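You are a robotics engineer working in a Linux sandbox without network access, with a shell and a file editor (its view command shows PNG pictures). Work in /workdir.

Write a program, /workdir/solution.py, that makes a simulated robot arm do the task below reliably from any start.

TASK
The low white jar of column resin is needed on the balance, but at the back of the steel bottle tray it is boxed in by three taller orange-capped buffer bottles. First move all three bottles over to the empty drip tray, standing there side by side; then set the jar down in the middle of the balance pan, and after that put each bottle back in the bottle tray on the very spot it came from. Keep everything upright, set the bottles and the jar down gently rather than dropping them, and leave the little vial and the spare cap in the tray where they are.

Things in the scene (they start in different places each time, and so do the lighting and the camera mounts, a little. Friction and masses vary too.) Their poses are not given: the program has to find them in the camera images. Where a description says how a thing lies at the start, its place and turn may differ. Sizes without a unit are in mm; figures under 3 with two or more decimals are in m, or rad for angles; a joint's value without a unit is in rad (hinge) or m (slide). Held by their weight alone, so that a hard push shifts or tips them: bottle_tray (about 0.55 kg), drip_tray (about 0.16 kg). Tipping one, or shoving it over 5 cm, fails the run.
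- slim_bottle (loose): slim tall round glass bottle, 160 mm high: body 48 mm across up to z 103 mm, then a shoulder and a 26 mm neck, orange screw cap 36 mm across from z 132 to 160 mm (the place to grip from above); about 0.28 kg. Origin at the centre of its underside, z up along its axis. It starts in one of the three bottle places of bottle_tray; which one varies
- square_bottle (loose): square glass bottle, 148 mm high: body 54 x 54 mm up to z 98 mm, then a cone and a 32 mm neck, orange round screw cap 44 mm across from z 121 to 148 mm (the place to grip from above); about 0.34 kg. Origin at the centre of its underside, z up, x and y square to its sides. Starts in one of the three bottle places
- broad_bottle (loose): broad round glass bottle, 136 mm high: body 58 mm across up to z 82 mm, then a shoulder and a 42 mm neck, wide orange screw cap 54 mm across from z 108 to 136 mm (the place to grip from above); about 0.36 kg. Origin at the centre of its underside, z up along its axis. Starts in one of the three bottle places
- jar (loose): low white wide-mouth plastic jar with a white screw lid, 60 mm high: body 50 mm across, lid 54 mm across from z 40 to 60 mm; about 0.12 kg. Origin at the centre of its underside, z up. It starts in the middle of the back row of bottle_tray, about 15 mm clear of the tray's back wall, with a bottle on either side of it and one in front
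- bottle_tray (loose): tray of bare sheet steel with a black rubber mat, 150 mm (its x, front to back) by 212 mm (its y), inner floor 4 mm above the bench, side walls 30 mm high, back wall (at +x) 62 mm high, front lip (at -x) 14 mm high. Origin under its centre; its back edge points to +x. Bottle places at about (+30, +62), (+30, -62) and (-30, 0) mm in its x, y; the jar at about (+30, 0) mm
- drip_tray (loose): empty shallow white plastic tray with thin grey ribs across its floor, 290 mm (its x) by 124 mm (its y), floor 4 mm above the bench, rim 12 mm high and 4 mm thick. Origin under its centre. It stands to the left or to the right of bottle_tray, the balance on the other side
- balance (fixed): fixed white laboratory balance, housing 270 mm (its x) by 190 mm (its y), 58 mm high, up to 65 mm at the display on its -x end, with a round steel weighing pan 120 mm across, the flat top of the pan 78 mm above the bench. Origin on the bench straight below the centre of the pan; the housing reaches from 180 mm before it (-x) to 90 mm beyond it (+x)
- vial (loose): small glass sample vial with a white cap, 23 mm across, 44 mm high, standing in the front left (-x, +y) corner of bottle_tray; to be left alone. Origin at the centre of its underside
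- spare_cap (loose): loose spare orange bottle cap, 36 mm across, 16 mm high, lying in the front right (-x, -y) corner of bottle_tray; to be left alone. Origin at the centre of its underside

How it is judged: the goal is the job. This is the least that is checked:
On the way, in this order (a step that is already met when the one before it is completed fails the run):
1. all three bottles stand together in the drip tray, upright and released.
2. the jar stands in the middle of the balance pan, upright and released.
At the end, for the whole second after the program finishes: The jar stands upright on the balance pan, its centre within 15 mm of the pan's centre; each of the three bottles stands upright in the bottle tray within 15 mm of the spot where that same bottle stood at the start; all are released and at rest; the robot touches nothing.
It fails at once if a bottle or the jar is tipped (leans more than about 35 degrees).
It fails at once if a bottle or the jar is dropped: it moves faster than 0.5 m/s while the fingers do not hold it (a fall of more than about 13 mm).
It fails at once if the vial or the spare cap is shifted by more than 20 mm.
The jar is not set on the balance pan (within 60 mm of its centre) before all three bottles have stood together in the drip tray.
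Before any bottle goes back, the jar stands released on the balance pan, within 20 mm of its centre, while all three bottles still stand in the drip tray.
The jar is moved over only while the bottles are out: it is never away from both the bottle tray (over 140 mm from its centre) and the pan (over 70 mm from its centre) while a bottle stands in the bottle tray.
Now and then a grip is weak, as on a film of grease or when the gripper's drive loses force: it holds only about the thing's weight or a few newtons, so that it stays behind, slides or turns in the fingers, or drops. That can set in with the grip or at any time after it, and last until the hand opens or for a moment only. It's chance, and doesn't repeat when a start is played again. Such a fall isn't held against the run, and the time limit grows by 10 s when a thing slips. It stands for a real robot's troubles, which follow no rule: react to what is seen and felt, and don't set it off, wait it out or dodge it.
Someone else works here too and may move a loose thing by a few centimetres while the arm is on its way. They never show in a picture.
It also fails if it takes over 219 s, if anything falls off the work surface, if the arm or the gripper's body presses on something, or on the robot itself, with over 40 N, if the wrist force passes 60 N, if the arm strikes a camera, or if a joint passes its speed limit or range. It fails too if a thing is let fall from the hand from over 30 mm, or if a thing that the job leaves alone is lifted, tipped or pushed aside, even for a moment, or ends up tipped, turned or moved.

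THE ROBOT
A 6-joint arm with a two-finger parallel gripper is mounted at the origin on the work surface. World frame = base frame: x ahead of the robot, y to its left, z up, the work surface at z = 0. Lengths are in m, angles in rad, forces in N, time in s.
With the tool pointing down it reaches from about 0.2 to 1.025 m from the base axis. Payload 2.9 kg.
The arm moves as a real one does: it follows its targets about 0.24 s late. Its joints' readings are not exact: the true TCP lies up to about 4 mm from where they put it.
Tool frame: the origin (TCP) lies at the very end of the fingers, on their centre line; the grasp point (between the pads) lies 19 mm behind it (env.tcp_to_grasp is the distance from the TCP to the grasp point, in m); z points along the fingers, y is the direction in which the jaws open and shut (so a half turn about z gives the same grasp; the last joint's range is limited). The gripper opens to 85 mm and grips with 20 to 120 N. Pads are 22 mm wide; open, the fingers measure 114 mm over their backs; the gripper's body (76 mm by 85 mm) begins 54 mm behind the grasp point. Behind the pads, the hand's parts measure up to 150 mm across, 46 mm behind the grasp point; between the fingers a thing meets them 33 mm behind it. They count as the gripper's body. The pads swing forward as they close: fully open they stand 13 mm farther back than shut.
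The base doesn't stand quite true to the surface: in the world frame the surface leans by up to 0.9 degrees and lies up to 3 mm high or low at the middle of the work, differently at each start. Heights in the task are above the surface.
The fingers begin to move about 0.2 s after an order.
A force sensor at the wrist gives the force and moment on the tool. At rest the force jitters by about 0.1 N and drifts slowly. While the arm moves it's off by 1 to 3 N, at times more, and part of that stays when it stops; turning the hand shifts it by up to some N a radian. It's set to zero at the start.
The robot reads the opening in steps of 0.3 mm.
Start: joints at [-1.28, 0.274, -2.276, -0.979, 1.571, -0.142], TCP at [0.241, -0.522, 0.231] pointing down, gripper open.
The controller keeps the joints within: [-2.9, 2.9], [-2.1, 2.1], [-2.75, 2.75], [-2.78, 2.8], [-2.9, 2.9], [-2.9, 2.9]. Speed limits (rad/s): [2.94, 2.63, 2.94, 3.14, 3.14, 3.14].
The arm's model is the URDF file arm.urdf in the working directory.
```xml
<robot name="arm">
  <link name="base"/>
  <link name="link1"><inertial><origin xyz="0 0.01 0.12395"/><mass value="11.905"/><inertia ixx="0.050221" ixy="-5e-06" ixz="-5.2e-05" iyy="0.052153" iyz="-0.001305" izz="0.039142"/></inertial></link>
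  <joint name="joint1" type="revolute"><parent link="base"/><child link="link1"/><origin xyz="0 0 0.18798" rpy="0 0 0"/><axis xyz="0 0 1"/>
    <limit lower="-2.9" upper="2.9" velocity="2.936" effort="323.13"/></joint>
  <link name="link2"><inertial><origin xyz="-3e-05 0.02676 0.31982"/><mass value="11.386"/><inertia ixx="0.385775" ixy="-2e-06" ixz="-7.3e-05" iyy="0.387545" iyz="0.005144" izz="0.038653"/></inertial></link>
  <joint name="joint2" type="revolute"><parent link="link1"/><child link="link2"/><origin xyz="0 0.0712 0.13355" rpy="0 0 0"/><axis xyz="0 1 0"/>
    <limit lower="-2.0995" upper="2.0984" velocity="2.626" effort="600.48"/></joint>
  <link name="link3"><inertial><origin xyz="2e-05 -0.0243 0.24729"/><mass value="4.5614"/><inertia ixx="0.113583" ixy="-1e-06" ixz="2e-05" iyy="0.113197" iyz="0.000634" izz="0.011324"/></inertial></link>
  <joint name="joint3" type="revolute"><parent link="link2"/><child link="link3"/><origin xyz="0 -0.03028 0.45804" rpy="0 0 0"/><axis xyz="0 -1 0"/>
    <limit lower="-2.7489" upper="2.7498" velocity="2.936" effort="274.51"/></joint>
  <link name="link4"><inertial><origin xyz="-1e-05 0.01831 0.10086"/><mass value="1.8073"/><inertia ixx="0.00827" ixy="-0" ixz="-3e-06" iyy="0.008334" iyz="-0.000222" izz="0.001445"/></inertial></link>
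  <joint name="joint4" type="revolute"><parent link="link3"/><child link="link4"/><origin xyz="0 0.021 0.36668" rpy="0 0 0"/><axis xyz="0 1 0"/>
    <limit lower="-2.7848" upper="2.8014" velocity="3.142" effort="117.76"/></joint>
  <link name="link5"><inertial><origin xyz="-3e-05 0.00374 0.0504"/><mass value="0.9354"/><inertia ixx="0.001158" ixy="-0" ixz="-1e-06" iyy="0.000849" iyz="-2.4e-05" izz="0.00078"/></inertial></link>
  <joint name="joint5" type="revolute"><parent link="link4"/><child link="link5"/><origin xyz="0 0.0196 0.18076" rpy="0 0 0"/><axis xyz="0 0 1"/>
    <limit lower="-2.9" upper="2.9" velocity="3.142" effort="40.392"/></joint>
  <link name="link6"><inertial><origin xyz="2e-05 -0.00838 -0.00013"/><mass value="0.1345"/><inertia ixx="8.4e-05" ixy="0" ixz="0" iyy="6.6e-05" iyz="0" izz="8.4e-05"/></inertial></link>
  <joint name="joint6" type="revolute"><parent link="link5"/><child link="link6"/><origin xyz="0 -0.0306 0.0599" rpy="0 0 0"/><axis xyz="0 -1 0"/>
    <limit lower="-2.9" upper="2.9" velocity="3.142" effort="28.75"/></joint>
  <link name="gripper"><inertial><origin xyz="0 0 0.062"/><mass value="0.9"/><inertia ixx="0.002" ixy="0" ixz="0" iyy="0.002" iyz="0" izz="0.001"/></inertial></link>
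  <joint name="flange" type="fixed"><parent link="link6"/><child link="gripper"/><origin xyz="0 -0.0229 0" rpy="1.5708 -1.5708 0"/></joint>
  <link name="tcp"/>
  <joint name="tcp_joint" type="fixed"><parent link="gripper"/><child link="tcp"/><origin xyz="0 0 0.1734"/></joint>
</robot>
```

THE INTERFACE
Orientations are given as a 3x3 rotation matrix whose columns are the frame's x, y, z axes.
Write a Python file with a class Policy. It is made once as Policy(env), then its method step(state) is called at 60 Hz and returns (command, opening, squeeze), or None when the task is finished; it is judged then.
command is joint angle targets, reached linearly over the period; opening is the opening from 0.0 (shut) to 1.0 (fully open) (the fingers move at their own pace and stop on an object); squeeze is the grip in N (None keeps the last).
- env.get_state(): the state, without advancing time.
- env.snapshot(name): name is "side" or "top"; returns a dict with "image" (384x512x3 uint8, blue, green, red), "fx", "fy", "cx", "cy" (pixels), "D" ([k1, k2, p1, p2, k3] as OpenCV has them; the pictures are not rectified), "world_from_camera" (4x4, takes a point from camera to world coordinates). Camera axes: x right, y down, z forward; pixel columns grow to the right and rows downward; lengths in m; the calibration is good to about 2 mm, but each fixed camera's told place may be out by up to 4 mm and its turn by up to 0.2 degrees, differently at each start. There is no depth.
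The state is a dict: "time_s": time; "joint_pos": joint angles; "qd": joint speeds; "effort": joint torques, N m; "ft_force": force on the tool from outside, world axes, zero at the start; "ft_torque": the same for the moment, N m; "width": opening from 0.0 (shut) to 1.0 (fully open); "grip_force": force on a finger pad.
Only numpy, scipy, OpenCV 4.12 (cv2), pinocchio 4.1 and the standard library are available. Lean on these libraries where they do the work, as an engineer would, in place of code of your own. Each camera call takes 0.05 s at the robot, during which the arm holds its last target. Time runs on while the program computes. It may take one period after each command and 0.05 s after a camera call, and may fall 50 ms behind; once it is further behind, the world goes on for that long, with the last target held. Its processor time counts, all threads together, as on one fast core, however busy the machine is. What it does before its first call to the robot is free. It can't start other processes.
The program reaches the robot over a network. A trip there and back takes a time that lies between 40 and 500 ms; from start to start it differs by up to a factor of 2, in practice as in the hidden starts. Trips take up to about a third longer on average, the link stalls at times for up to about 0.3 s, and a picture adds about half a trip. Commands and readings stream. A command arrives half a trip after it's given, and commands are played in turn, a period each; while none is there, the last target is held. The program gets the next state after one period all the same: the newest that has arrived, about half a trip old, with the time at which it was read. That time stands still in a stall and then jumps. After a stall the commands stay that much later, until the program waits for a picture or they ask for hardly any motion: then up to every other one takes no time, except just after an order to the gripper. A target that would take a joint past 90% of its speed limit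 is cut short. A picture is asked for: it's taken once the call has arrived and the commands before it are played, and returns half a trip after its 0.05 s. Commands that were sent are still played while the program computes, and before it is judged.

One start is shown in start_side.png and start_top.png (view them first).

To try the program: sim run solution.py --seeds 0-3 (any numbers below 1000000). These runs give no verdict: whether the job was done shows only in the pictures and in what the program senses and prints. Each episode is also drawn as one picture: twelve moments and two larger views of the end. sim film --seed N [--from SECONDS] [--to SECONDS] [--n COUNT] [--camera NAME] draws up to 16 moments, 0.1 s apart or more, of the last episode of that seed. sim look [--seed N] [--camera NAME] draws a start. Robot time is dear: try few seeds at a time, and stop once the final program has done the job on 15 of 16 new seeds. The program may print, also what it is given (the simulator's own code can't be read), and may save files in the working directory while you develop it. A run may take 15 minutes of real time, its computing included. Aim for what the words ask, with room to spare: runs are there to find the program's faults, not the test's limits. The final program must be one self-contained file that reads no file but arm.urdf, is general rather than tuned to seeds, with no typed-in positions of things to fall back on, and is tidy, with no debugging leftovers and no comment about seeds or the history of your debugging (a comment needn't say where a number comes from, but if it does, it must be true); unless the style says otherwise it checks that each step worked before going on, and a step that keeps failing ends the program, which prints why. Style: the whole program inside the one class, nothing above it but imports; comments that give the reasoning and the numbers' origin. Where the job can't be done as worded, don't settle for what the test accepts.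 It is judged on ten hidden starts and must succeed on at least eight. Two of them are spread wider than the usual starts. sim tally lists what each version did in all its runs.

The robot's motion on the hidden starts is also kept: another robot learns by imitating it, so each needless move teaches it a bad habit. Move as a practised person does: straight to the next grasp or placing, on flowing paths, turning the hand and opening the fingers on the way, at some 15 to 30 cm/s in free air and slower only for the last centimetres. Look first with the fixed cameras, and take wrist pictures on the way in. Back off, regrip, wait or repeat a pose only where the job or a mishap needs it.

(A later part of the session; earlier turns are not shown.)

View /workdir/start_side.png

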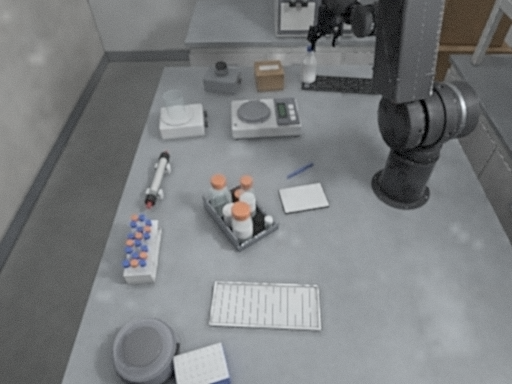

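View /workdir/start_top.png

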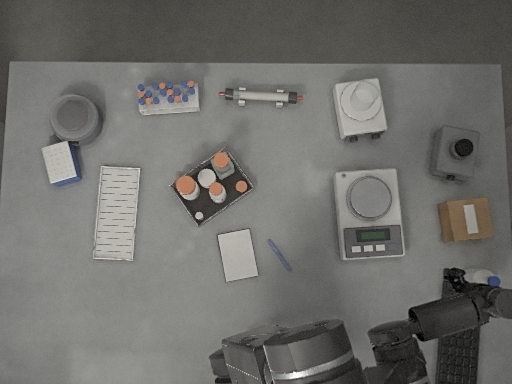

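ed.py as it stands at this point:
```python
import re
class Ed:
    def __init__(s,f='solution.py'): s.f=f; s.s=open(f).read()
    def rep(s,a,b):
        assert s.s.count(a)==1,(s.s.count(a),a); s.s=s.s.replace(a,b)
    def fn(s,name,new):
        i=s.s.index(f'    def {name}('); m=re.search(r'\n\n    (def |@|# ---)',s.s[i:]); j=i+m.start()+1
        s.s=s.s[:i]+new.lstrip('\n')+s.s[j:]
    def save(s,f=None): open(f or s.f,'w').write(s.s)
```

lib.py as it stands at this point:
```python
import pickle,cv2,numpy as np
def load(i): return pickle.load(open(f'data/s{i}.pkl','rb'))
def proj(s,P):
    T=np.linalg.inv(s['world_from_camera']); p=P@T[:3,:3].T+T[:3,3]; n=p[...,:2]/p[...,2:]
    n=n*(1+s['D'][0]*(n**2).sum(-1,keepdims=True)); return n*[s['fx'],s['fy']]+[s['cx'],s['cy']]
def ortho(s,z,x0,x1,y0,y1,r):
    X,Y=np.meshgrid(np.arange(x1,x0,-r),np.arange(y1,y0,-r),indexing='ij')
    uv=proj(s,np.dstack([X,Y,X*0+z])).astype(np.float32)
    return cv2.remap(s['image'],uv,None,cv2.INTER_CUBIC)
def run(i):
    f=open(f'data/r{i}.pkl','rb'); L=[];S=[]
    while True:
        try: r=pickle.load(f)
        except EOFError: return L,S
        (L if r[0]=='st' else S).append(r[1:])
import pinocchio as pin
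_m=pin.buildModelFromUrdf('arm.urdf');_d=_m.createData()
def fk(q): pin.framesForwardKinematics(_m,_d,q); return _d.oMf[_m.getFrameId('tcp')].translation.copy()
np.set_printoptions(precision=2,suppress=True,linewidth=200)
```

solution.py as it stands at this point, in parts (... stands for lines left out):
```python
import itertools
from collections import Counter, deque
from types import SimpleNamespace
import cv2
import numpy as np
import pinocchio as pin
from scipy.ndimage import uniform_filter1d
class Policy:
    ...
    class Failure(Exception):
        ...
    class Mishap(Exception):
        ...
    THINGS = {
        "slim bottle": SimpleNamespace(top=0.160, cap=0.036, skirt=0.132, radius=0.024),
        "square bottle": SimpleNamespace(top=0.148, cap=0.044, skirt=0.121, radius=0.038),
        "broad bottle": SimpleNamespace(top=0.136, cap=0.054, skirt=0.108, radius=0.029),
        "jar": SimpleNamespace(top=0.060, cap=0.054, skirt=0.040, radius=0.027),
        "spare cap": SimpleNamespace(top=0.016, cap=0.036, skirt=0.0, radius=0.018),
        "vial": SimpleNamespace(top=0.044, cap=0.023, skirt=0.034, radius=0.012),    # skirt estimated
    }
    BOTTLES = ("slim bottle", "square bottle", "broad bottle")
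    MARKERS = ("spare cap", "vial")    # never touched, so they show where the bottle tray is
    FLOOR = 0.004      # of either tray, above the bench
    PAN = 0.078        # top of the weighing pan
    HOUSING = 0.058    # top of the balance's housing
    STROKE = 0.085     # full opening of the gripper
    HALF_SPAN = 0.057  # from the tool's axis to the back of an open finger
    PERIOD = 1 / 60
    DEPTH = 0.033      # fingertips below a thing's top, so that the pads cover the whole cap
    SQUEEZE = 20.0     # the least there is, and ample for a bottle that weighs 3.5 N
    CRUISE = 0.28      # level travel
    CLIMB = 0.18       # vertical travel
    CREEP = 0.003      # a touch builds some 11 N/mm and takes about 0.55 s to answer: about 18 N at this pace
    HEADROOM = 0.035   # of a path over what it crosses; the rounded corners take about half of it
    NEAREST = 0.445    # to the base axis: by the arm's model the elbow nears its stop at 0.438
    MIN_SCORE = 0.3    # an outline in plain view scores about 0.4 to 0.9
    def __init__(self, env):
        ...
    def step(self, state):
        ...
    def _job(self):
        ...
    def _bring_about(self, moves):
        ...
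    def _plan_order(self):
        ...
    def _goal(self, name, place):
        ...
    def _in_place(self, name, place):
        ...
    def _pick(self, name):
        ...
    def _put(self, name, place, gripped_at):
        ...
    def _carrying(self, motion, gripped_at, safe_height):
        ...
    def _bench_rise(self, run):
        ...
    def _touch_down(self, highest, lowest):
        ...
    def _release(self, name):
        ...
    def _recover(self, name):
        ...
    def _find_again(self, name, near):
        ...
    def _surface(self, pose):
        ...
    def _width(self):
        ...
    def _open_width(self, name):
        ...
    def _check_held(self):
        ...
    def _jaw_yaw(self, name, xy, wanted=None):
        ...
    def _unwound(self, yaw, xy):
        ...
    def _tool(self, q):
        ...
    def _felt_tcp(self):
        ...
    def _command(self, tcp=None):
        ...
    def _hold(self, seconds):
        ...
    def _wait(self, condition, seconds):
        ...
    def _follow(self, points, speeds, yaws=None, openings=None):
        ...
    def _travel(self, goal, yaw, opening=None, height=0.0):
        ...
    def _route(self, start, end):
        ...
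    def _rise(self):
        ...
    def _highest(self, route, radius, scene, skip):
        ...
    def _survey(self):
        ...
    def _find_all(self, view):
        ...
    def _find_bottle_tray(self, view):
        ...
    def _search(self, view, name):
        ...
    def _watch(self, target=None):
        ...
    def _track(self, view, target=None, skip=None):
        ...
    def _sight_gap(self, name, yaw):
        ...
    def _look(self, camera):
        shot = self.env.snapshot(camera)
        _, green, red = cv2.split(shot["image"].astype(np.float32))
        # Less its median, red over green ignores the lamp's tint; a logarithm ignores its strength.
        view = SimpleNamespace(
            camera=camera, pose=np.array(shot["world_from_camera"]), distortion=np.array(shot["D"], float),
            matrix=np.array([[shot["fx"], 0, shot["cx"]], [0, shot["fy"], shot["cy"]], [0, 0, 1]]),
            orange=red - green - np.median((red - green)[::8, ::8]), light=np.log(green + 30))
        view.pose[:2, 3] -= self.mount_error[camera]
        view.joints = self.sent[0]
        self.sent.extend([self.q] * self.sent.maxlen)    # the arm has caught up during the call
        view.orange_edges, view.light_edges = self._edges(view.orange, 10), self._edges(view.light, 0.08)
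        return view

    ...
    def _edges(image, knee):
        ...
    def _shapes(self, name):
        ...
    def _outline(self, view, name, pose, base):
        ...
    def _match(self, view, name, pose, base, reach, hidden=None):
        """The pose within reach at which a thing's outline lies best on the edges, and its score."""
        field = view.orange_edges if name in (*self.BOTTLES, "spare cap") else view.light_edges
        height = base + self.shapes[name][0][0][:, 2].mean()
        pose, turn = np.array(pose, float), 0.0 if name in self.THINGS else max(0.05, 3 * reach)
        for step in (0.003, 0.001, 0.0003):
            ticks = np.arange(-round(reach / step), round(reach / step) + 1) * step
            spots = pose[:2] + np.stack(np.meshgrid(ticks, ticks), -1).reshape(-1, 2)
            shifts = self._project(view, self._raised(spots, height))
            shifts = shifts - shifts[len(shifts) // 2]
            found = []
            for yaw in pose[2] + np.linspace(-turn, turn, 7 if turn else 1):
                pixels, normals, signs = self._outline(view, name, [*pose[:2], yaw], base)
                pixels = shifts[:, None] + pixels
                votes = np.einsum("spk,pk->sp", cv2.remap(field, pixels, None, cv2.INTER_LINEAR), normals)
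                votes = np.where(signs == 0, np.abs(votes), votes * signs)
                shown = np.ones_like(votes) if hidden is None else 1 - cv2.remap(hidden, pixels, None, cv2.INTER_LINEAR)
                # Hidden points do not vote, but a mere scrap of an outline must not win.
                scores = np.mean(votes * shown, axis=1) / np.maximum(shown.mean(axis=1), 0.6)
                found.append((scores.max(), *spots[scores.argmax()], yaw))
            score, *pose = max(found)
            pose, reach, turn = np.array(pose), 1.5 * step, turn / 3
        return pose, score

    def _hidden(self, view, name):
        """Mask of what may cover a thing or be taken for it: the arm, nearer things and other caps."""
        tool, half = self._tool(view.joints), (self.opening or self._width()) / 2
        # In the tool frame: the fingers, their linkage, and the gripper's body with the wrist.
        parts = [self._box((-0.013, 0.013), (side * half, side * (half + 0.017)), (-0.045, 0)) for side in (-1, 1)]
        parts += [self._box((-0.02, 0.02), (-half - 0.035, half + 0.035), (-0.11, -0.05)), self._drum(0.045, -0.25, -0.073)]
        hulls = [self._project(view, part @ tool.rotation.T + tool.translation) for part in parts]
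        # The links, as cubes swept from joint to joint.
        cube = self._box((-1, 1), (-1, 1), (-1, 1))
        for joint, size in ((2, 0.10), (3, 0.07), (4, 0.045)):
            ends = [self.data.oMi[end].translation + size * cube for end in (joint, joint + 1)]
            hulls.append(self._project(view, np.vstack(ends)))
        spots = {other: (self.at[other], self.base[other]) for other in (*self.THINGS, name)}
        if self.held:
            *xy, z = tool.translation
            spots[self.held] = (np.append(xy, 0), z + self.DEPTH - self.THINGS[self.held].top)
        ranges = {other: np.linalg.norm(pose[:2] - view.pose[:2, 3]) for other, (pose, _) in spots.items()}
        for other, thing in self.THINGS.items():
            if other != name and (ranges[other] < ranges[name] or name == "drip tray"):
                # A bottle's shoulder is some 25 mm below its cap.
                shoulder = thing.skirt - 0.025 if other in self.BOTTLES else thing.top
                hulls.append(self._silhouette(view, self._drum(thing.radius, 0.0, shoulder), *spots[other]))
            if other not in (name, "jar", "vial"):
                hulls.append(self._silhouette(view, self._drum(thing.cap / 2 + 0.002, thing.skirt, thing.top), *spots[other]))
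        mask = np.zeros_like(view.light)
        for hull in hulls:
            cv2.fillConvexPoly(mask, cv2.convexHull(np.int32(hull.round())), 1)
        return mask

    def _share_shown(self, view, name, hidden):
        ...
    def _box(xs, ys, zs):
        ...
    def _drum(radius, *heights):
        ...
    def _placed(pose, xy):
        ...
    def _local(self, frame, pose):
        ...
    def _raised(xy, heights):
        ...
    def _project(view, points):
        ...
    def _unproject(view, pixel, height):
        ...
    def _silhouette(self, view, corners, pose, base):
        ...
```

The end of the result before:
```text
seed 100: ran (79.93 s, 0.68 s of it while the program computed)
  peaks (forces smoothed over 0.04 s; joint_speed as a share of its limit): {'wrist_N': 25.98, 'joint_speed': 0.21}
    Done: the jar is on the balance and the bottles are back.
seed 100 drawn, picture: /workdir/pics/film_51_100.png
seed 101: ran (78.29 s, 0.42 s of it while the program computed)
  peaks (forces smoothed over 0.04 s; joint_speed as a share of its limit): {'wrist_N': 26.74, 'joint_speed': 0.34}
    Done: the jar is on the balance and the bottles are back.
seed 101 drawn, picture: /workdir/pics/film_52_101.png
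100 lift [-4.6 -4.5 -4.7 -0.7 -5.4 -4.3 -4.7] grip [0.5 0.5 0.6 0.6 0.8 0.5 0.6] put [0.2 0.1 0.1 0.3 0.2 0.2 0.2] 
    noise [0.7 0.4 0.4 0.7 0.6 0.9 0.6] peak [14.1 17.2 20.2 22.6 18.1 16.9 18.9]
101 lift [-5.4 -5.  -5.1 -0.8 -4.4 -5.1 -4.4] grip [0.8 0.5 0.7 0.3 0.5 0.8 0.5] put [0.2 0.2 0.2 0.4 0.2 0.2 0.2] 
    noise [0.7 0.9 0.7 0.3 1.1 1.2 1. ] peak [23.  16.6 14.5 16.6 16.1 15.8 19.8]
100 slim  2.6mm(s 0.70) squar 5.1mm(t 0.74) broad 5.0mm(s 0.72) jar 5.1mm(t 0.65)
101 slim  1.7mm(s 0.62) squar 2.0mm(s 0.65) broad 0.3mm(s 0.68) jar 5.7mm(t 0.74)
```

```bash
cd /workdir; sed -n '/def _jaw_yaw/,/def _look/p' solution.py; grep -n "DEV\|seed\|note" solution.py; awk 'length>120{print FILENAME": "FNR": "length}' solution.py
```

View /workdir/pics/film_52_101.png

```text
    def _jaw_yaw(self, name, xy, wanted=None):
        """The jaw direction, within a quarter turn of the present one, that best suits a thing at xy."""
        xy = xy[:2]
        yaws = self.yaw + np.radians(np.arange(-85, 91, 5))
        jaws = np.column_stack([np.cos(yaws), np.sin(yaws)])
        cost = 0.5 * np.abs(yaws - self.yaw)
        if wanted is not None:
            cost += 8 * np.abs(np.sin(yaws - wanted))
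        sight = self.side_eye[:2] - xy
        # Jaws within 45 degrees of the side camera's line of sight put a finger before the cap.
        cost += 6 * np.maximum(np.abs(jaws @ sight) / np.linalg.norm(sight) - 0.7, 0)
        tray = self.at["bottle tray"]
        if name == "jar" and np.linalg.norm(xy - tray[:2]) < 0.12:
            # The back wall is 15 mm from the jar and as high, so the jaws must run along it.
            cost += 50 * np.abs(np.cos(yaws - tray[2]))
        for other, side in itertools.product(set(self.BOTTLES) - {name}, (-1, 1)):
            finger = xy + side * jaws * (self._open_width(name) / 2 + 0.008)
            room = np.linalg.norm(finger - self.at[other][:2], axis=1) - self.THINGS[other].cap / 2
            cost += 200 * np.maximum(0.040 - room, 0)    # 20 mm for the finger's links, 20 mm of air
        return self._unwound(yaws[cost.argmin()], xy)

    def _unwound(self, yaw, xy):
        """The yaw, or the same grip a half turn away if the last joint would near its stop at xy."""
        last_joint = self.q[5] + np.arctan2(*xy[::-1]) - np.arctan2(*self.tcp[1::-1]) - (yaw - self.yaw)
        return yaw + np.pi * np.sign(last_joint) * (abs(last_joint) > 2.7)

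    # ------------------------------------------------------------------ motion

    def _tool(self, q):
        pin.framesForwardKinematics(self.model, self.data, np.asarray(q))
        return self.data.oMf[self.frame].copy()

    def _felt_tcp(self):
        return self._tool(self.state["joint_pos"]).translation.copy()

    def _command(self, tcp=None):
        """The next period's command. Steps are small, so a few Newton steps solve the joints."""
        if tcp is not None:
            self.tcp = np.array(tcp)
        cos, sin = np.cos(self.yaw), np.sin(self.yaw)
        goal = pin.SE3(np.array([[-sin, cos, 0], [cos, sin, 0], [0, 0, -1]]), self.tcp)
        for _ in range(3):
            error = pin.log6(self._tool(self.q).actInv(goal)).vector
            jacobian = pin.computeFrameJacobian(self.model, self.data, self.q, self.frame)
            self.q = self.q + np.linalg.solve(jacobian.T @ jacobian + 1e-6 * np.eye(6), jacobian.T @ error)
        if np.linalg.norm(error) > 0.002 or np.any(np.abs(self.q) > self.model.upperPositionLimit - 0.02):
            raise self.Failure(f"the point {self.tcp.round(3)} is out of the arm's reach")
        self.sent.append(self.q)
        return self.q, self.opening / self.STROKE, self.SQUEEZE

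    def _hold(self, seconds):
        for _ in range(round(seconds / self.PERIOD)):
            yield self._command()

    def _wait(self, condition, seconds):
        for _ in range(round(seconds / self.PERIOD)):
            yield self._command()
            if condition():
                return True
        return False

    def _follow(self, points, speeds, yaws=None, openings=None):
        """Runs through the points in one flowing move, each leg at its own speed."""
        yaws = [self.yaw] * len(points) if yaws is None else yaws
        openings = [self.opening] * len(points) if openings is None else openings
        knots = np.vstack([[*self.tcp, self.yaw, self.opening], np.column_stack([points, yaws, openings])])
        legs = np.diff(knots, axis=0)
        # The hand turns at 1.3 rad/s at most, which leaves the last joint room for the base's swing.
        spans = np.maximum(np.linalg.norm(legs[:, :3], axis=1) / speeds, np.abs(legs[:, 3]) / 1.3)
        times = np.append(0, np.cumsum(spans + 1e-6))
        ticks = np.arange(-11, times[-1] / self.PERIOD + 13) * self.PERIOD
        path = np.column_stack([np.interp(ticks, times, column) for column in knots.T])
        # Two running means, 12 periods each way in all, ramp the speed and round the corners.
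        for *tcp, self.yaw, self.opening in uniform_filter1d(
                uniform_filter1d(path, 21, axis=0, mode="nearest"), 5, axis=0, mode="nearest"):
            yield self._command(tcp)

    def _travel(self, goal, yaw, opening=None, height=0.0):
        """Up, across and down, no higher than needed, turning and opening the hand on the way."""
        start = self.tcp
        if self.held in self.BOTTLES:
            # The elbow lags as a bottle is lifted, which draws it some 6 mm towards the base: lean against that.
            start = self.tcp + np.append(0.005 * self.tcp[:2] / np.linalg.norm(self.tcp[:2]), 0.012)
        route = self._route(start[:2], np.array(goal[:2]))
        clear = self._highest(route, self.HALF_SPAN, self.at, self.held)
        if self.held:
            thing = self.THINGS[self.held]
            clear = max(clear, self._highest(route, thing.radius, self.at, self.held) + thing.top - self.DEPTH)
        height = max(height, clear + self.HEADROOM)
        heights = np.linspace(max(height, start[2]), max(height, goal[2]), len(route))
        share = [0, *np.linspace(0, 1, len(route)), 1]
        yield from self._follow(np.vstack([start, self._raised(route, heights), goal]),
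                                [self.CLIMB] * 2 + [self.CRUISE] * (len(route) - 1) + [self.CLIMB],
                                np.interp(share, [0, 1], [self.yaw, yaw]),
                                np.interp(share, [0, 1], [self.opening, opening or self.opening]))

    def _route(self, start, end):
        """Points from start to end, in a line that bows outwards if it would pass too near the base."""
        share = np.linspace(0, 1, 60)[:, None]
        line = start + (end - start) * share
        ranges = np.linalg.norm(line, axis=1, keepdims=True)
        lack = np.maximum(min(self.NEAREST, ranges[0, 0], ranges[-1, 0]) - ranges, 0)
        bow = share * (1 - share)
        return line * (1 + bow * np.max(lack[1:-1] / bow[1:-1]) / ranges)

    def _rise(self):
        height = self._highest(self.tcp[None, :2], self.HALF_SPAN, self.at, None) + self.HEADROOM
        yield from self._follow([[*self.tcp[:2], max(height, self.tcp[2])]], [self.CLIMB])

    def _highest(self, route, radius, scene, skip):
        """Top of the tallest thing within 12 mm of a disc swept along a route; at least the drip tray's rim."""
        discs = [(scene[name], thing.radius, self.base[name] + thing.top)
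                 for name, thing in self.THINGS.items() if name != skip]
        # Discs that hold the whole bottle tray, as high as its back wall, and the whole balance.
        discs += [(scene["bottle tray"], 0.13, 0.062), (self._placed(scene["balance"], [-0.045, 0]), 0.165, self.PAN)]
        return max([0.012] + [top for xy, size, top in discs
                              if np.linalg.norm(route - xy[:2], axis=1).min() < radius + size + 0.012])

    # ------------------------------------------------------------------ finding things

    def _survey(self):
        """Finds everything while the arm is still out of the way."""
        for _ in range(3):
            top, side = self._look("top"), self._look("side")
            missing = self._find_all(top)
            if not missing:
                break
        else:
            raise self.Failure(f"the top camera does not show the {missing}")
        self.side_eye = side.pose[:3, 3]
        # Both cameras are a few mm out, so split their difference over the caps: evenly across the
        # side camera's line of sight, and in the top camera's favour along it, where the side is weak.
        gap = np.median([self._match(side, name, self.at[name], self.FLOOR, 0.021)[0] - self.at[name]
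                         for name in self.BOTTLES], axis=0)[:2]
        sight = self.at["bottle tray"][:2] - self.side_eye[:2]
        shift = 0.5 * gap - 0.2 * sight * (gap @ sight) / (sight @ sight)
        self.mount_error = {"top": -shift, "side": gap - shift}
        side.pose[:2, 3] -= self.mount_error["side"]
        for pose in self.at.values():
            pose[:2] += shift
        self.bias = {name: {"top": np.zeros(3)} for name in self.shapes}
        self.start = dict(self.at)
        self._track(side)

    def _find_all(self, view):
        """Locates every thing in the top picture; returns the name of one that is missing, if any."""
        self.at = self._find_bottle_tray(view)
        if not self.at:
            return "bottles in their tray"
        for name in ("balance", "drip tray"):
            self.at[name] = self._search(view, name)
        for name in self.shapes:
            self.at[name], score = self._match(view, name, self.at[name], self.base[name], 0.012)
            if score < self.MIN_SCORE:
                return name
        return None

    def _find_bottle_tray(self, view):
        """Rough poses of the tray and its contents, from the four orange spots that fit its layout."""
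        names = (*self.BOTTLES, "spare cap")
        _, labels, stats, centres = cv2.connectedComponentsWithStats(np.uint8(view.orange > 20), connectivity=4)
        choices = {name: [] for name in names}
        # From above the caps cover 100 to 350 pixels.
        for label in np.flatnonzero((stats[:, cv2.CC_STAT_AREA] > 60) & (stats[:, cv2.CC_STAT_AREA] < 500)):
            values = view.orange[labels == label]
            area = np.sum(values > np.percentile(values, 80) / 2)    # half height: the same in any light
            for name in names:
                thing = self.THINGS[name]
                xy = self._unproject(view, centres[label], self.FLOOR + (thing.top + thing.skirt) / 2)
                outline = self._outline(view, name, [*xy, 0], self.FLOOR)[0].astype(np.float32)
                # Spots measure about 2 mm under their caps.
                misfit = thing.cap * (np.sqrt(area / cv2.contourArea(outline)) - 1) + 0.002
                if abs(misfit) < 0.007:
                    choices[name].append((label, complex(*xy), misfit))
        least, found = 0.05, {}
        for chosen in itertools.product(*choices.values()):
            labels, spots, misfits = map(np.array, zip(*chosen))
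            if len(set(labels)) < 4:
                continue
            # Points are complex numbers here: the task's places, and the two corners as measured in pictures.
            for places in itertools.permutations((0.030 + 0.062j, 0.030 - 0.062j, -0.030)):
                layout = np.array([*places, -0.050 - 0.078j])
                turn = np.exp(1j * np.angle(np.vdot(layout - layout.mean(), spots)))
                centre = np.mean(spots - turn * layout)
                cost = np.linalg.norm(np.append(spots - centre - turn * layout, 3 * misfits))
                if cost < least:
                    others = centre + turn * np.array([0.030, -0.053 + 0.081j, 0])
                    named = zip((*names, "jar", "vial", "bottle tray"), (*spots, *others))
                    least, found = cost, {name: np.array([z.real, z.imag, np.angle(turn)]) for name, z in named}
        return found

    def _search(self, view, name):
        """Rough pose of a large thing anywhere in the arm's reach, from a plan view in 7 mm cells."""
        cell = 0.007
        grid = np.stack(np.meshgrid(np.arange(0.05, 1.05, cell), np.arange(-0.8, 0.8, cell)), -1)
        height = self.shapes[name][0][0][:, 2].max()
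        pixels = self._project(view, self._raised(grid.reshape(-1, 2), height)).reshape(grid.shape)
        field = self._edges(cv2.remap(cv2.GaussianBlur(view.light, (0, 0), 1), pixels, None, cv2.INTER_LINEAR,
                                      borderMode=cv2.BORDER_REPLICATE), 0.03)
        # By the divergence theorem, the edges round a shape add up to this field over its area.
        inflow = -cv2.Sobel(field[..., 0], -1, 1, 0) - cv2.Sobel(field[..., 1], -1, 0, 1)
        free = np.all([np.linalg.norm(grid - pose[:2], axis=-1) > 0.09 for pose in self.at.values()], axis=0)
        found = []
        for yaw in np.radians(np.arange(-180, 180, 5) if name == "balance" else np.arange(-90, 90, 5)):
            stencil = np.zeros((244, 244), np.float32)    # 61 cells square, drawn four times as fine
            for corners, sign in self.shapes[name]:
                hull = cv2.convexHull(np.int32(self._placed([0, 0, yaw], corners[:, :2]) / cell * 4 + 122))
                stencil += cv2.fillConvexPoly(np.zeros_like(stencil), hull, sign)
            stencil = cv2.resize(stencil, (61, 61), interpolation=cv2.INTER_AREA)
            scores = cv2.filter2D(inflow, -1, stencil, borderType=cv2.BORDER_CONSTANT) * free
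            found.append((scores.max(), *grid.reshape(-1, 2)[scores.argmax()], yaw))
        return np.array(max(found)[1:])

    def _watch(self, target=None):
        """Looks from just above the work, as someone may have moved it while the arm was on its way.

        The forearm then blocks the top camera, but the side camera sees in under the hand. A picture
        may catch a thing in mid-move, so any change calls for another.
        """
        for again in range(4):
            shifts = self._track(self._look("side"), target, skip=self.held)
            stirred = not again and shifts.get(target, 0.0) > (0.006 if target in self.THINGS else 0.003)
            if not stirred and not self.moving & shifts.keys():
                break

    def _track(self, view, target=None, skip=None):
        """Follows the loose things in a new picture; returns how far each one it shows has moved."""
        shifts = {}
        for name in ("drip tray", *self.THINGS):
            # Off the black mat the white jar shows too faintly for the side camera, and at times for both.
            faint = name == "jar" and self.base[name] != self.FLOOR
            if name == skip or (faint and view.camera == "side"):
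                continue
            hidden = self._hidden(view, name)
            shown = self._share_shown(view, name, hidden)
            if shown < (0.5 if name == target else 0.75):    # a half-hidden outline is a last resort
                continue
            bias = self.bias[name].get(view.camera)
            # Until a camera has seen a parked bottle, take it to err there as it does for the tray.
            parked = name in self.BOTTLES and self._in_place(name, "drip tray")
            likely = self.bias["drip tray"].get(view.camera, 0) * parked
            expected = self.at[name] + (likely if bias is None else bias)
            pose, score = self._match(view, name, expected, self.base[name], 0.006, hidden)
            far_pose, far_score = self._match(view, name, expected, self.base[name], 0.054, hidden)
            # Stray bright edges are common and orange ones are not, so a small white thing needs more proof.
            if far_score > max(1.15 * score, 0.6 if name in ("jar", "vial") else 0.4):
                pose, score = far_pose, far_score
            if score < self.MIN_SCORE:
                if score < self.MIN_SCORE / 2 and shown > 0.8 and name in (*self.BOTTLES, "jar") and not faint:
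                    self.missing.add(name)
                continue
            self.missing.discard(name)
            shifts[name] = np.linalg.norm((pose - expected)[:2])
            # A camera repeats its own earlier reading more closely than it agrees with the arm.
            scatter = 0.015 if bias is None or name in self.MARKERS else 0.010
            if shifts[name] > (0.003 if name in self.moving and bias is not None else scatter):
                print(f"{self.state['time_s']:.1f} s: the {name} has moved by {shifts[name] * 1000:.0f} mm.")
                self.at[name] = self.at[name] + pose - expected
                self.moving.add(name)
            else:
                self.moving.discard(name)
                if bias is None:
                    self.bias[name][view.camera], shifts[name] = pose - self.at[name], 0.0
        # The bottle tray has gone no farther than the marker in it that has moved the least.
        drifts = [self.at[name] - self.start[name] for name in self.MARKERS if name in shifts]
        if drifts:
            self.at["bottle tray"] = self.start["bottle tray"] + min(drifts, key=np.linalg.norm)
        return shifts

    def _sight_gap(self, name, yaw):
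        """Least height of the fingertips over a thing at which the side camera sees its top."""
        thing = self.THINGS[name]
        sight = self.side_eye - [*self.at[name][:2], self.base[name] + thing.top]
        distance = np.linalg.norm(sight[:2])
        # The ray from the middle of the top has to pass under the back of the nearer finger.
        overhang = abs(sight[:2] @ [np.cos(yaw), np.sin(yaw)]) / distance * (self._open_width(name) / 2 + 0.015)
        return max(0.025, overhang * sight[2] / distance)

    # ------------------------------------------------------------------ outlines in pictures

    def _look(self, camera):
solution.py: 699: 124
solution.py: 717: 126
```

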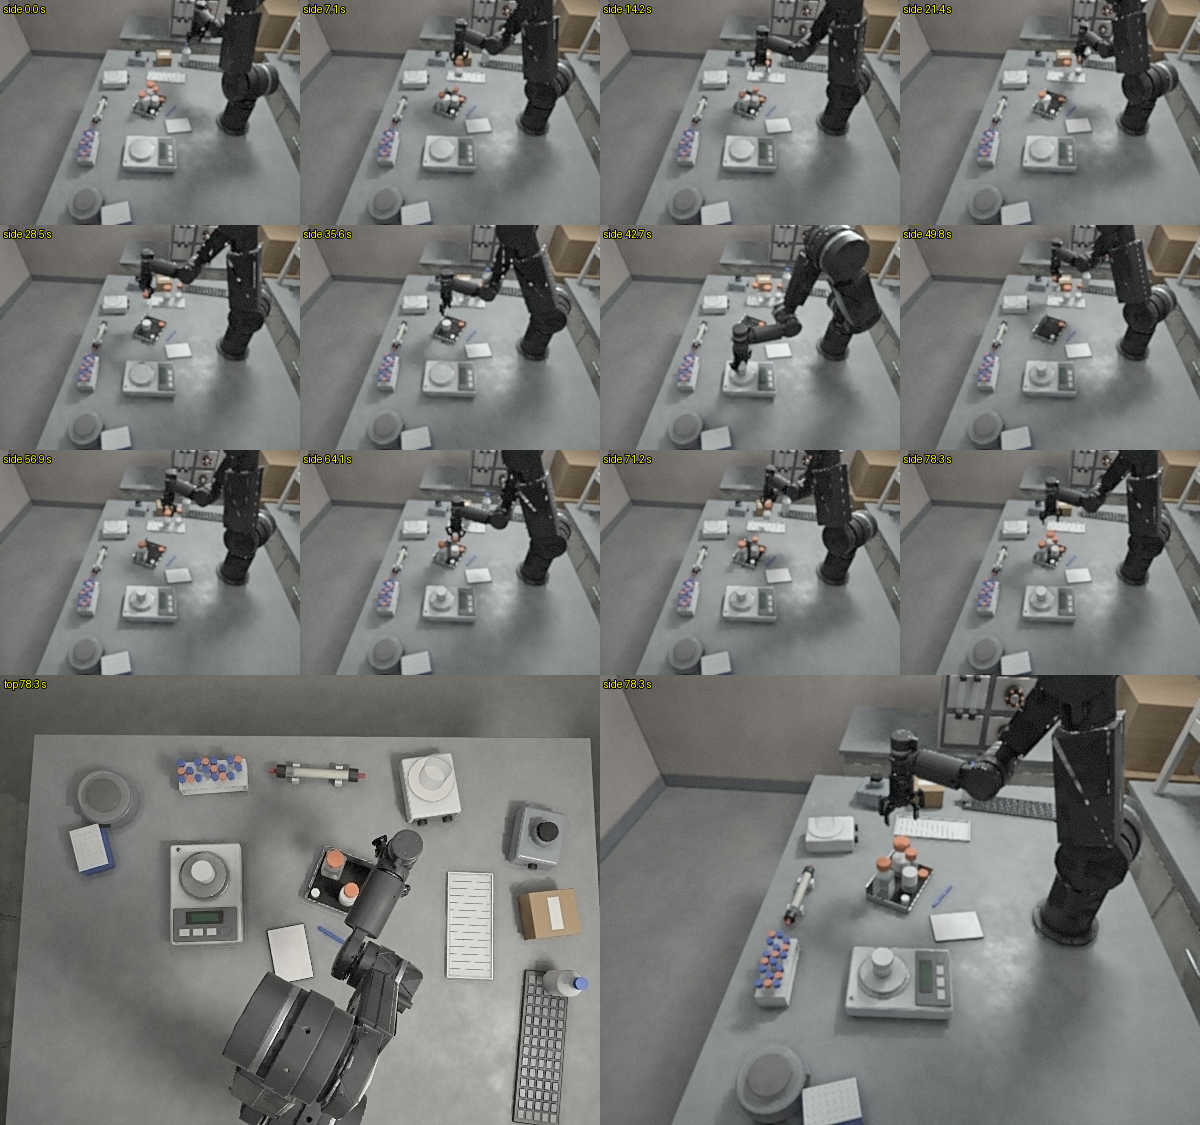

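```bash
cd /workdir; python3 - <<'E'
from ed import Ed
e=Ed()
e.rep("np.arange(-85, 91, 5)","np.arange(-85, 86, 5)")
e.rep('''                shown = np.ones_like(votes) if hidden is None else 1 - cv2.remap(hidden, pixels, None, cv2.INTER_LINEAR)
''','''                shown = 1 - cv2.remap(hidden, pixels, None, cv2.INTER_LINEAR)
''')
e.rep('''        height = base + self.shapes[name][0][0][:, 2].mean()
''','''        hidden = np.zeros_like(view.light) if hidden is None else hidden
        height = base + self.shapes[name][0][0][:, 2].mean()
''')
e.rep("(-0.11, -0.05)), self._drum","(-0.11, -0.05)),\n                  self._drum")
e.rep('''                hulls.append(self._silhouette(view, self._drum(thing.cap / 2 + 0.002, thing.skirt, thing.top), *spots[other]))
''','''                cap = self._drum(thing.cap / 2 + 0.002, thing.skirt, thing.top)
                hulls.append(self._silhouette(view, cap, *spots[other]))
''')
e.rep("def _watch(self, target=None)","def _watch(self, target)")
e.rep("the caps cover 100 to 350 pixels","the caps cover roughly 100 to 350 pixels")
e.save()
E
cat > tv3.py <<'E'
from lib import *; import solution,io,contextlib
rng=np.random.default_rng(0)
class E:
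    def __init__(s,i,g): s.d=load(i); s.g=g
    def snapshot(s,n): im=s.d[n]['image']; return {**s.d[n],'image':np.uint8(np.clip(im*np.array(s.g)+rng.normal(0,2,im.shape),0,255))}
for i in range(24):
  R=[]
  for g in (1,.65,1.4,(.85,1,1.15),(1.15,1,.88)):
    e=E(i,g);p=solution.Policy(e)
    with contextlib.redirect_stdout(io.StringIO()) as o: r=p.step(e.d['st'])
    if o.getvalue() or p.missing: print(i,g,o.getvalue().strip(),p.missing)
    if r: R.append([p.at[n][:2] for n in p.shapes])
  d=abs(np.array(R)-R[0]).max()*1e3
  if d>2.5: print(i,'dev',d)
for i in (1,2,4,9,17,19,100,101):
  L,S=run(i); print(i,'q6 %.2f'%max(abs(l[1][0][5]) for l in L if l[1]),np.degrees([S[-1][3][n][2]-S[1][3][n][2] for n in p.BOTTLES]),len(S))
E
python3 tv3.py
```

```text
0 (1.15, 1, 0.88) Stopped: the top camera does not show the bottles in their tray. set()
1 dev 7.852847424108841
2 dev 5.364599312438628
3 (1.15, 1, 0.88) Stopped: the top camera does not show the bottles in their tray. set()
4 (1.15, 1, 0.88) Stopped: the top camera does not show the bottles in their tray. set()
5 dev 4.2020180975813055
6 0.65 Stopped: the top camera does not show the bottles in their tray. set()
6 dev 6.770555464819604
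7 (1.15, 1, 0.88) Stopped: the top camera does not show the bottles in their tray. set()
8 (1.15, 1, 0.88) Stopped: the top camera does not show the bottles in their tray. set()
9 dev 5.1071933486805525
10 (1.15, 1, 0.88) Stopped: the top camera does not show the bottles in their tray. set()
11 (1.15, 1, 0.88) Stopped: the top camera does not show the bottles in their tray. set()
12 (1.15, 1, 0.88) Stopped: the top camera does not show the bottles in their tray. set()
13 0.65 Stopped: the top camera does not show the bottles in their tray. set()
13 dev 5.024842144431136
14 dev 5.257219826604431
15 (1.15, 1, 0.88) Stopped: the top camera does not show the bottles in their tray. set()
16 (1.15, 1, 0.88) Stopped: the top camera does not show the bottles in their tray. set()
17 (1.15, 1, 0.88) Stopped: the top camera does not show the bottles in their tray. set()
17 dev 2.94150201112775
18 (1.15, 1, 0.88) Stopped: the top camera does not show the bottles in their tray. set()
19 (1.15, 1, 0.88) Stopped: the top camera does not show the bottles in their tray. set()
20 dev 6.394076908110214
21 0.65 Stopped: the top camera does not show the bottles in their tray. set()
21 dev 4.726052064945474
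22 (1.15, 1, 0.88) Stopped: the top camera does not show the bottles in their tray. set()
23 (1.15, 1, 0.88) Stopped: the top camera does not show the bottles in their tray. set()
1 q6 2.52 [ 0.  0. -0.] 24
2 q6 1.62 [0. 0. 0.] 25
4 q6 1.25 [-0.  0.  0.] 24
9 q6 2.21 [ -0. 180.   0.] 24
17 q6 2.53 [ -0.  -0. 180.] 25
19 q6 2.57 [ -0. 180.  -0.] 23
100 q6 1.13 [-0. -0.  0.] 23
101 q6 1.93 [-0.  0.  0.] 23
```

```bash
cd /workdir; python3 - <<'E'
from ed import Ed
e=Ed()
e.rep('''        _, green, red = cv2.split(shot["image"].astype(np.float32))
        # Less its median, red over green ignores the lamp's tint; a logarithm ignores its strength.
''','''        # The scene is mostly grey, so scaling each colour's median to mid grey undoes the lamp's tint and strength.
        _, green, red = (channel * np.float32(128 / np.median(channel[::8, ::8]))
                         for channel in cv2.split(shot["image"].astype(np.float32)))
''')
e.rep("orange=red - green - np.median((red - green)[::8, ::8]),","orange=red - green,")
e.rep("view.orange > 20","view.orange > 17")
e.rep('''        return self._unwound(yaws[cost.argmin()], xy)
''','''        if wanted is None:
            cost += 2 * np.maximum(np.abs(self._last_joint(yaws, xy)) - 1.6, 0)    # keep room for later turns
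        return self._unwound(yaws[cost.argmin()], xy)

    def _last_joint(self, yaw, xy):
        """Roughly the last joint's angle at a pose: it takes up the base's swing less the hand's turn."""
        return self.q[5] + np.arctan2(xy[1], xy[0]) - np.arctan2(self.tcp[1], self.tcp[0]) - (yaw - self.yaw)
''')
e.rep("last_joint = self.q[5] + np.arctan2(*xy[::-1]) - np.arctan2(*self.tcp[1::-1]) - (yaw - self.yaw)","last_joint = self._last_joint(yaw, xy)")
e.save()
E
python3 tv3.py | grep -v q6
cat > mock.py <<'E'
from lib import *; import solution,io,contextlib
class E:
    def __init__(s,i): s.d=load(i)
    def snapshot(s,n): return s.d[n]
class P(solution.Policy):
    def _track(s,*a,**k): return {}
    def _touch_down(s,h,l):
        yield from s._follow([[*s.tcp[:2],l+.025]],[.1]); return s.tcp
    def _travel(s,g,y,*a,**k):
        s.turns.append(int(round(np.degrees(y-s.yaw)))); yield from super()._travel(g,y,*a,**k)
for i in range(24):
    e=E(i);p=P(e);p.turns=[];st=dict(e.d['st']);m=0
    with contextlib.redirect_stdout(io.StringIO()) as o:
      while r:=p.step(st):
        n=p.held or min(p.THINGS,key=lambda n:np.linalg.norm(p.at[n][:2]-p.tcp[:2])); m=max(m,abs(r[0][5]))
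        st={**st,'time_s':st['time_s']+1/60,'joint_pos':r[0],'width':r[1] or p.THINGS[n].cap/.085,'grip_force':20}
    print(i,o.getvalue()[:4],'%.2f'%m,np.degrees([p.at[n][2]-p.start[n][2] for n in p.BOTTLES]),p.turns,sum(map(abs,p.turns)))
E
python3 mock.py
```

```text
7 dev 2.558917908481395
17 dev 2.6968672474118605
0 Done 1.72 [-0. -0. -0.] [0, 0, -45, -25, 30, -30, 110, -15, 85, 30, -30, 25, -135, 0] 560
1 Done 1.55 [ 0.  0. -0.] [0, 0, -20, 35, 0, 0, 55, -40, -15, 0, 0, -35, 20, 0] 220
2 Done 1.62 [ 0.  0. -0.] [0, 0, -40, 55, 0, 5, 30, -30, 0, -5, 0, -55, 40, 0] 260
3 Done 1.17 [ 0.  0. -0.] [0, 0, 0, 10, 0, 0, 80, 20, -100, 0, 0, -10, 0, 0] 220
4 Done 1.25 [-0.  0. -0.] [0, 0, 25, 0, 0, -5, 10, -10, 0, 5, 0, 0, -25, 0] 80
5 Done 1.66 [ 0.  0. -0.] [-25, 35, 0, 10, 0, 75, -30, -45, 75, -75, 0, -10, 0, -35] 415
6 Done 2.34 [ 0.  0. -0.] [-10, 0, 0, 30, 0, 0, 45, 45, 85, 0, 5, -30, 0, 0] 250
7 Done 1.63 [ 0. -0. -0.] [0, 0, -40, -30, 35, 65, 20, -30, 10, -65, -35, 30, 40, 0] 400
8 Done 2.31 [-0. -0. -0.] [-20, 20, 0, 15, 0, 0, 55, 40, 85, 0, 0, -15, 0, -20] 270
9 Done 1.60 [-0.  0.  0.] [-25, 35, 0, 85, 30, -5, -55, -45, 100, 5, -30, -85, 0, -35] 535
10 Done 1.60 [ 0. -0.  0.] [0, 0, -30, -35, 35, -30, 110, -25, -85, 30, -35, 35, 30, 0] 480
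11 Done 2.66 [-0. -0.  0.] [30, -20, 0, 80, 35, 75, 5, -85, 80, -75, -35, -80, 0, 20] 620
12 Done 1.71 [-0. -0. -0.] [0, 0, -30, 45, 0, 0, 45, -40, -5, 0, 0, -45, 30, 0] 240
13 Done 1.43 [0. 0. 0.] [-15, 0, 0, 35, 0, -5, 60, -45, -15, 5, 0, -35, 0, 0] 215
14 Done 1.71 [-0. -0. -0.] [-5, 0, 0, 30, 0, 5, 50, 30, -80, -5, 0, -30, 0, 0] 235
15 Done 1.59 [-0.  0.  0.] [-30, 40, 0, 5, 0, 0, 35, -35, 0, 0, 0, -5, 0, -40] 190
16 Done 1.16 [ 0.  0. -0.] [-5, 0, 0, 25, 0, 0, 60, 30, -95, 0, 5, -25, 0, 0] 245
17 Done 1.62 [-0. -0. -0.] [-45, 50, 0, 10, 0, 0, 25, -15, -10, 0, 0, -10, 0, -50] 215
18 Done 1.58 [-0.  0.  0.] [35, -15, 0, -5, 0, 0, 25, -20, -5, 0, 0, 5, 0, 15] 125
19 Done 1.87 [0. 0. 0.] [-55, 65, 0, 10, 0, 80, -60, -25, 85, -80, 0, -10, 0, -65] 535
20 Done 1.87 [-0.  0. -0.] [-45, 50, 0, 20, 0, -5, 30, -30, 0, 5, 0, -20, 0, -50] 255
21 Done 1.87 [ 0.  0. -0.] [-20, 30, 0, 85, 30, 75, -135, -45, 0, -75, 150, -85, 0, -30] 760
22 Done 1.63 [-0. -0.  0.] [-10, 20, 0, 0, 0, 20, 45, 35, -80, -20, 0, 0, 0, -20] 250
23 Done 1.56 [0. 0. 0.] [0, 0, -40, 60, 0, 0, 20, -10, -10, 0, 0, -60, 40, 0] 240
```

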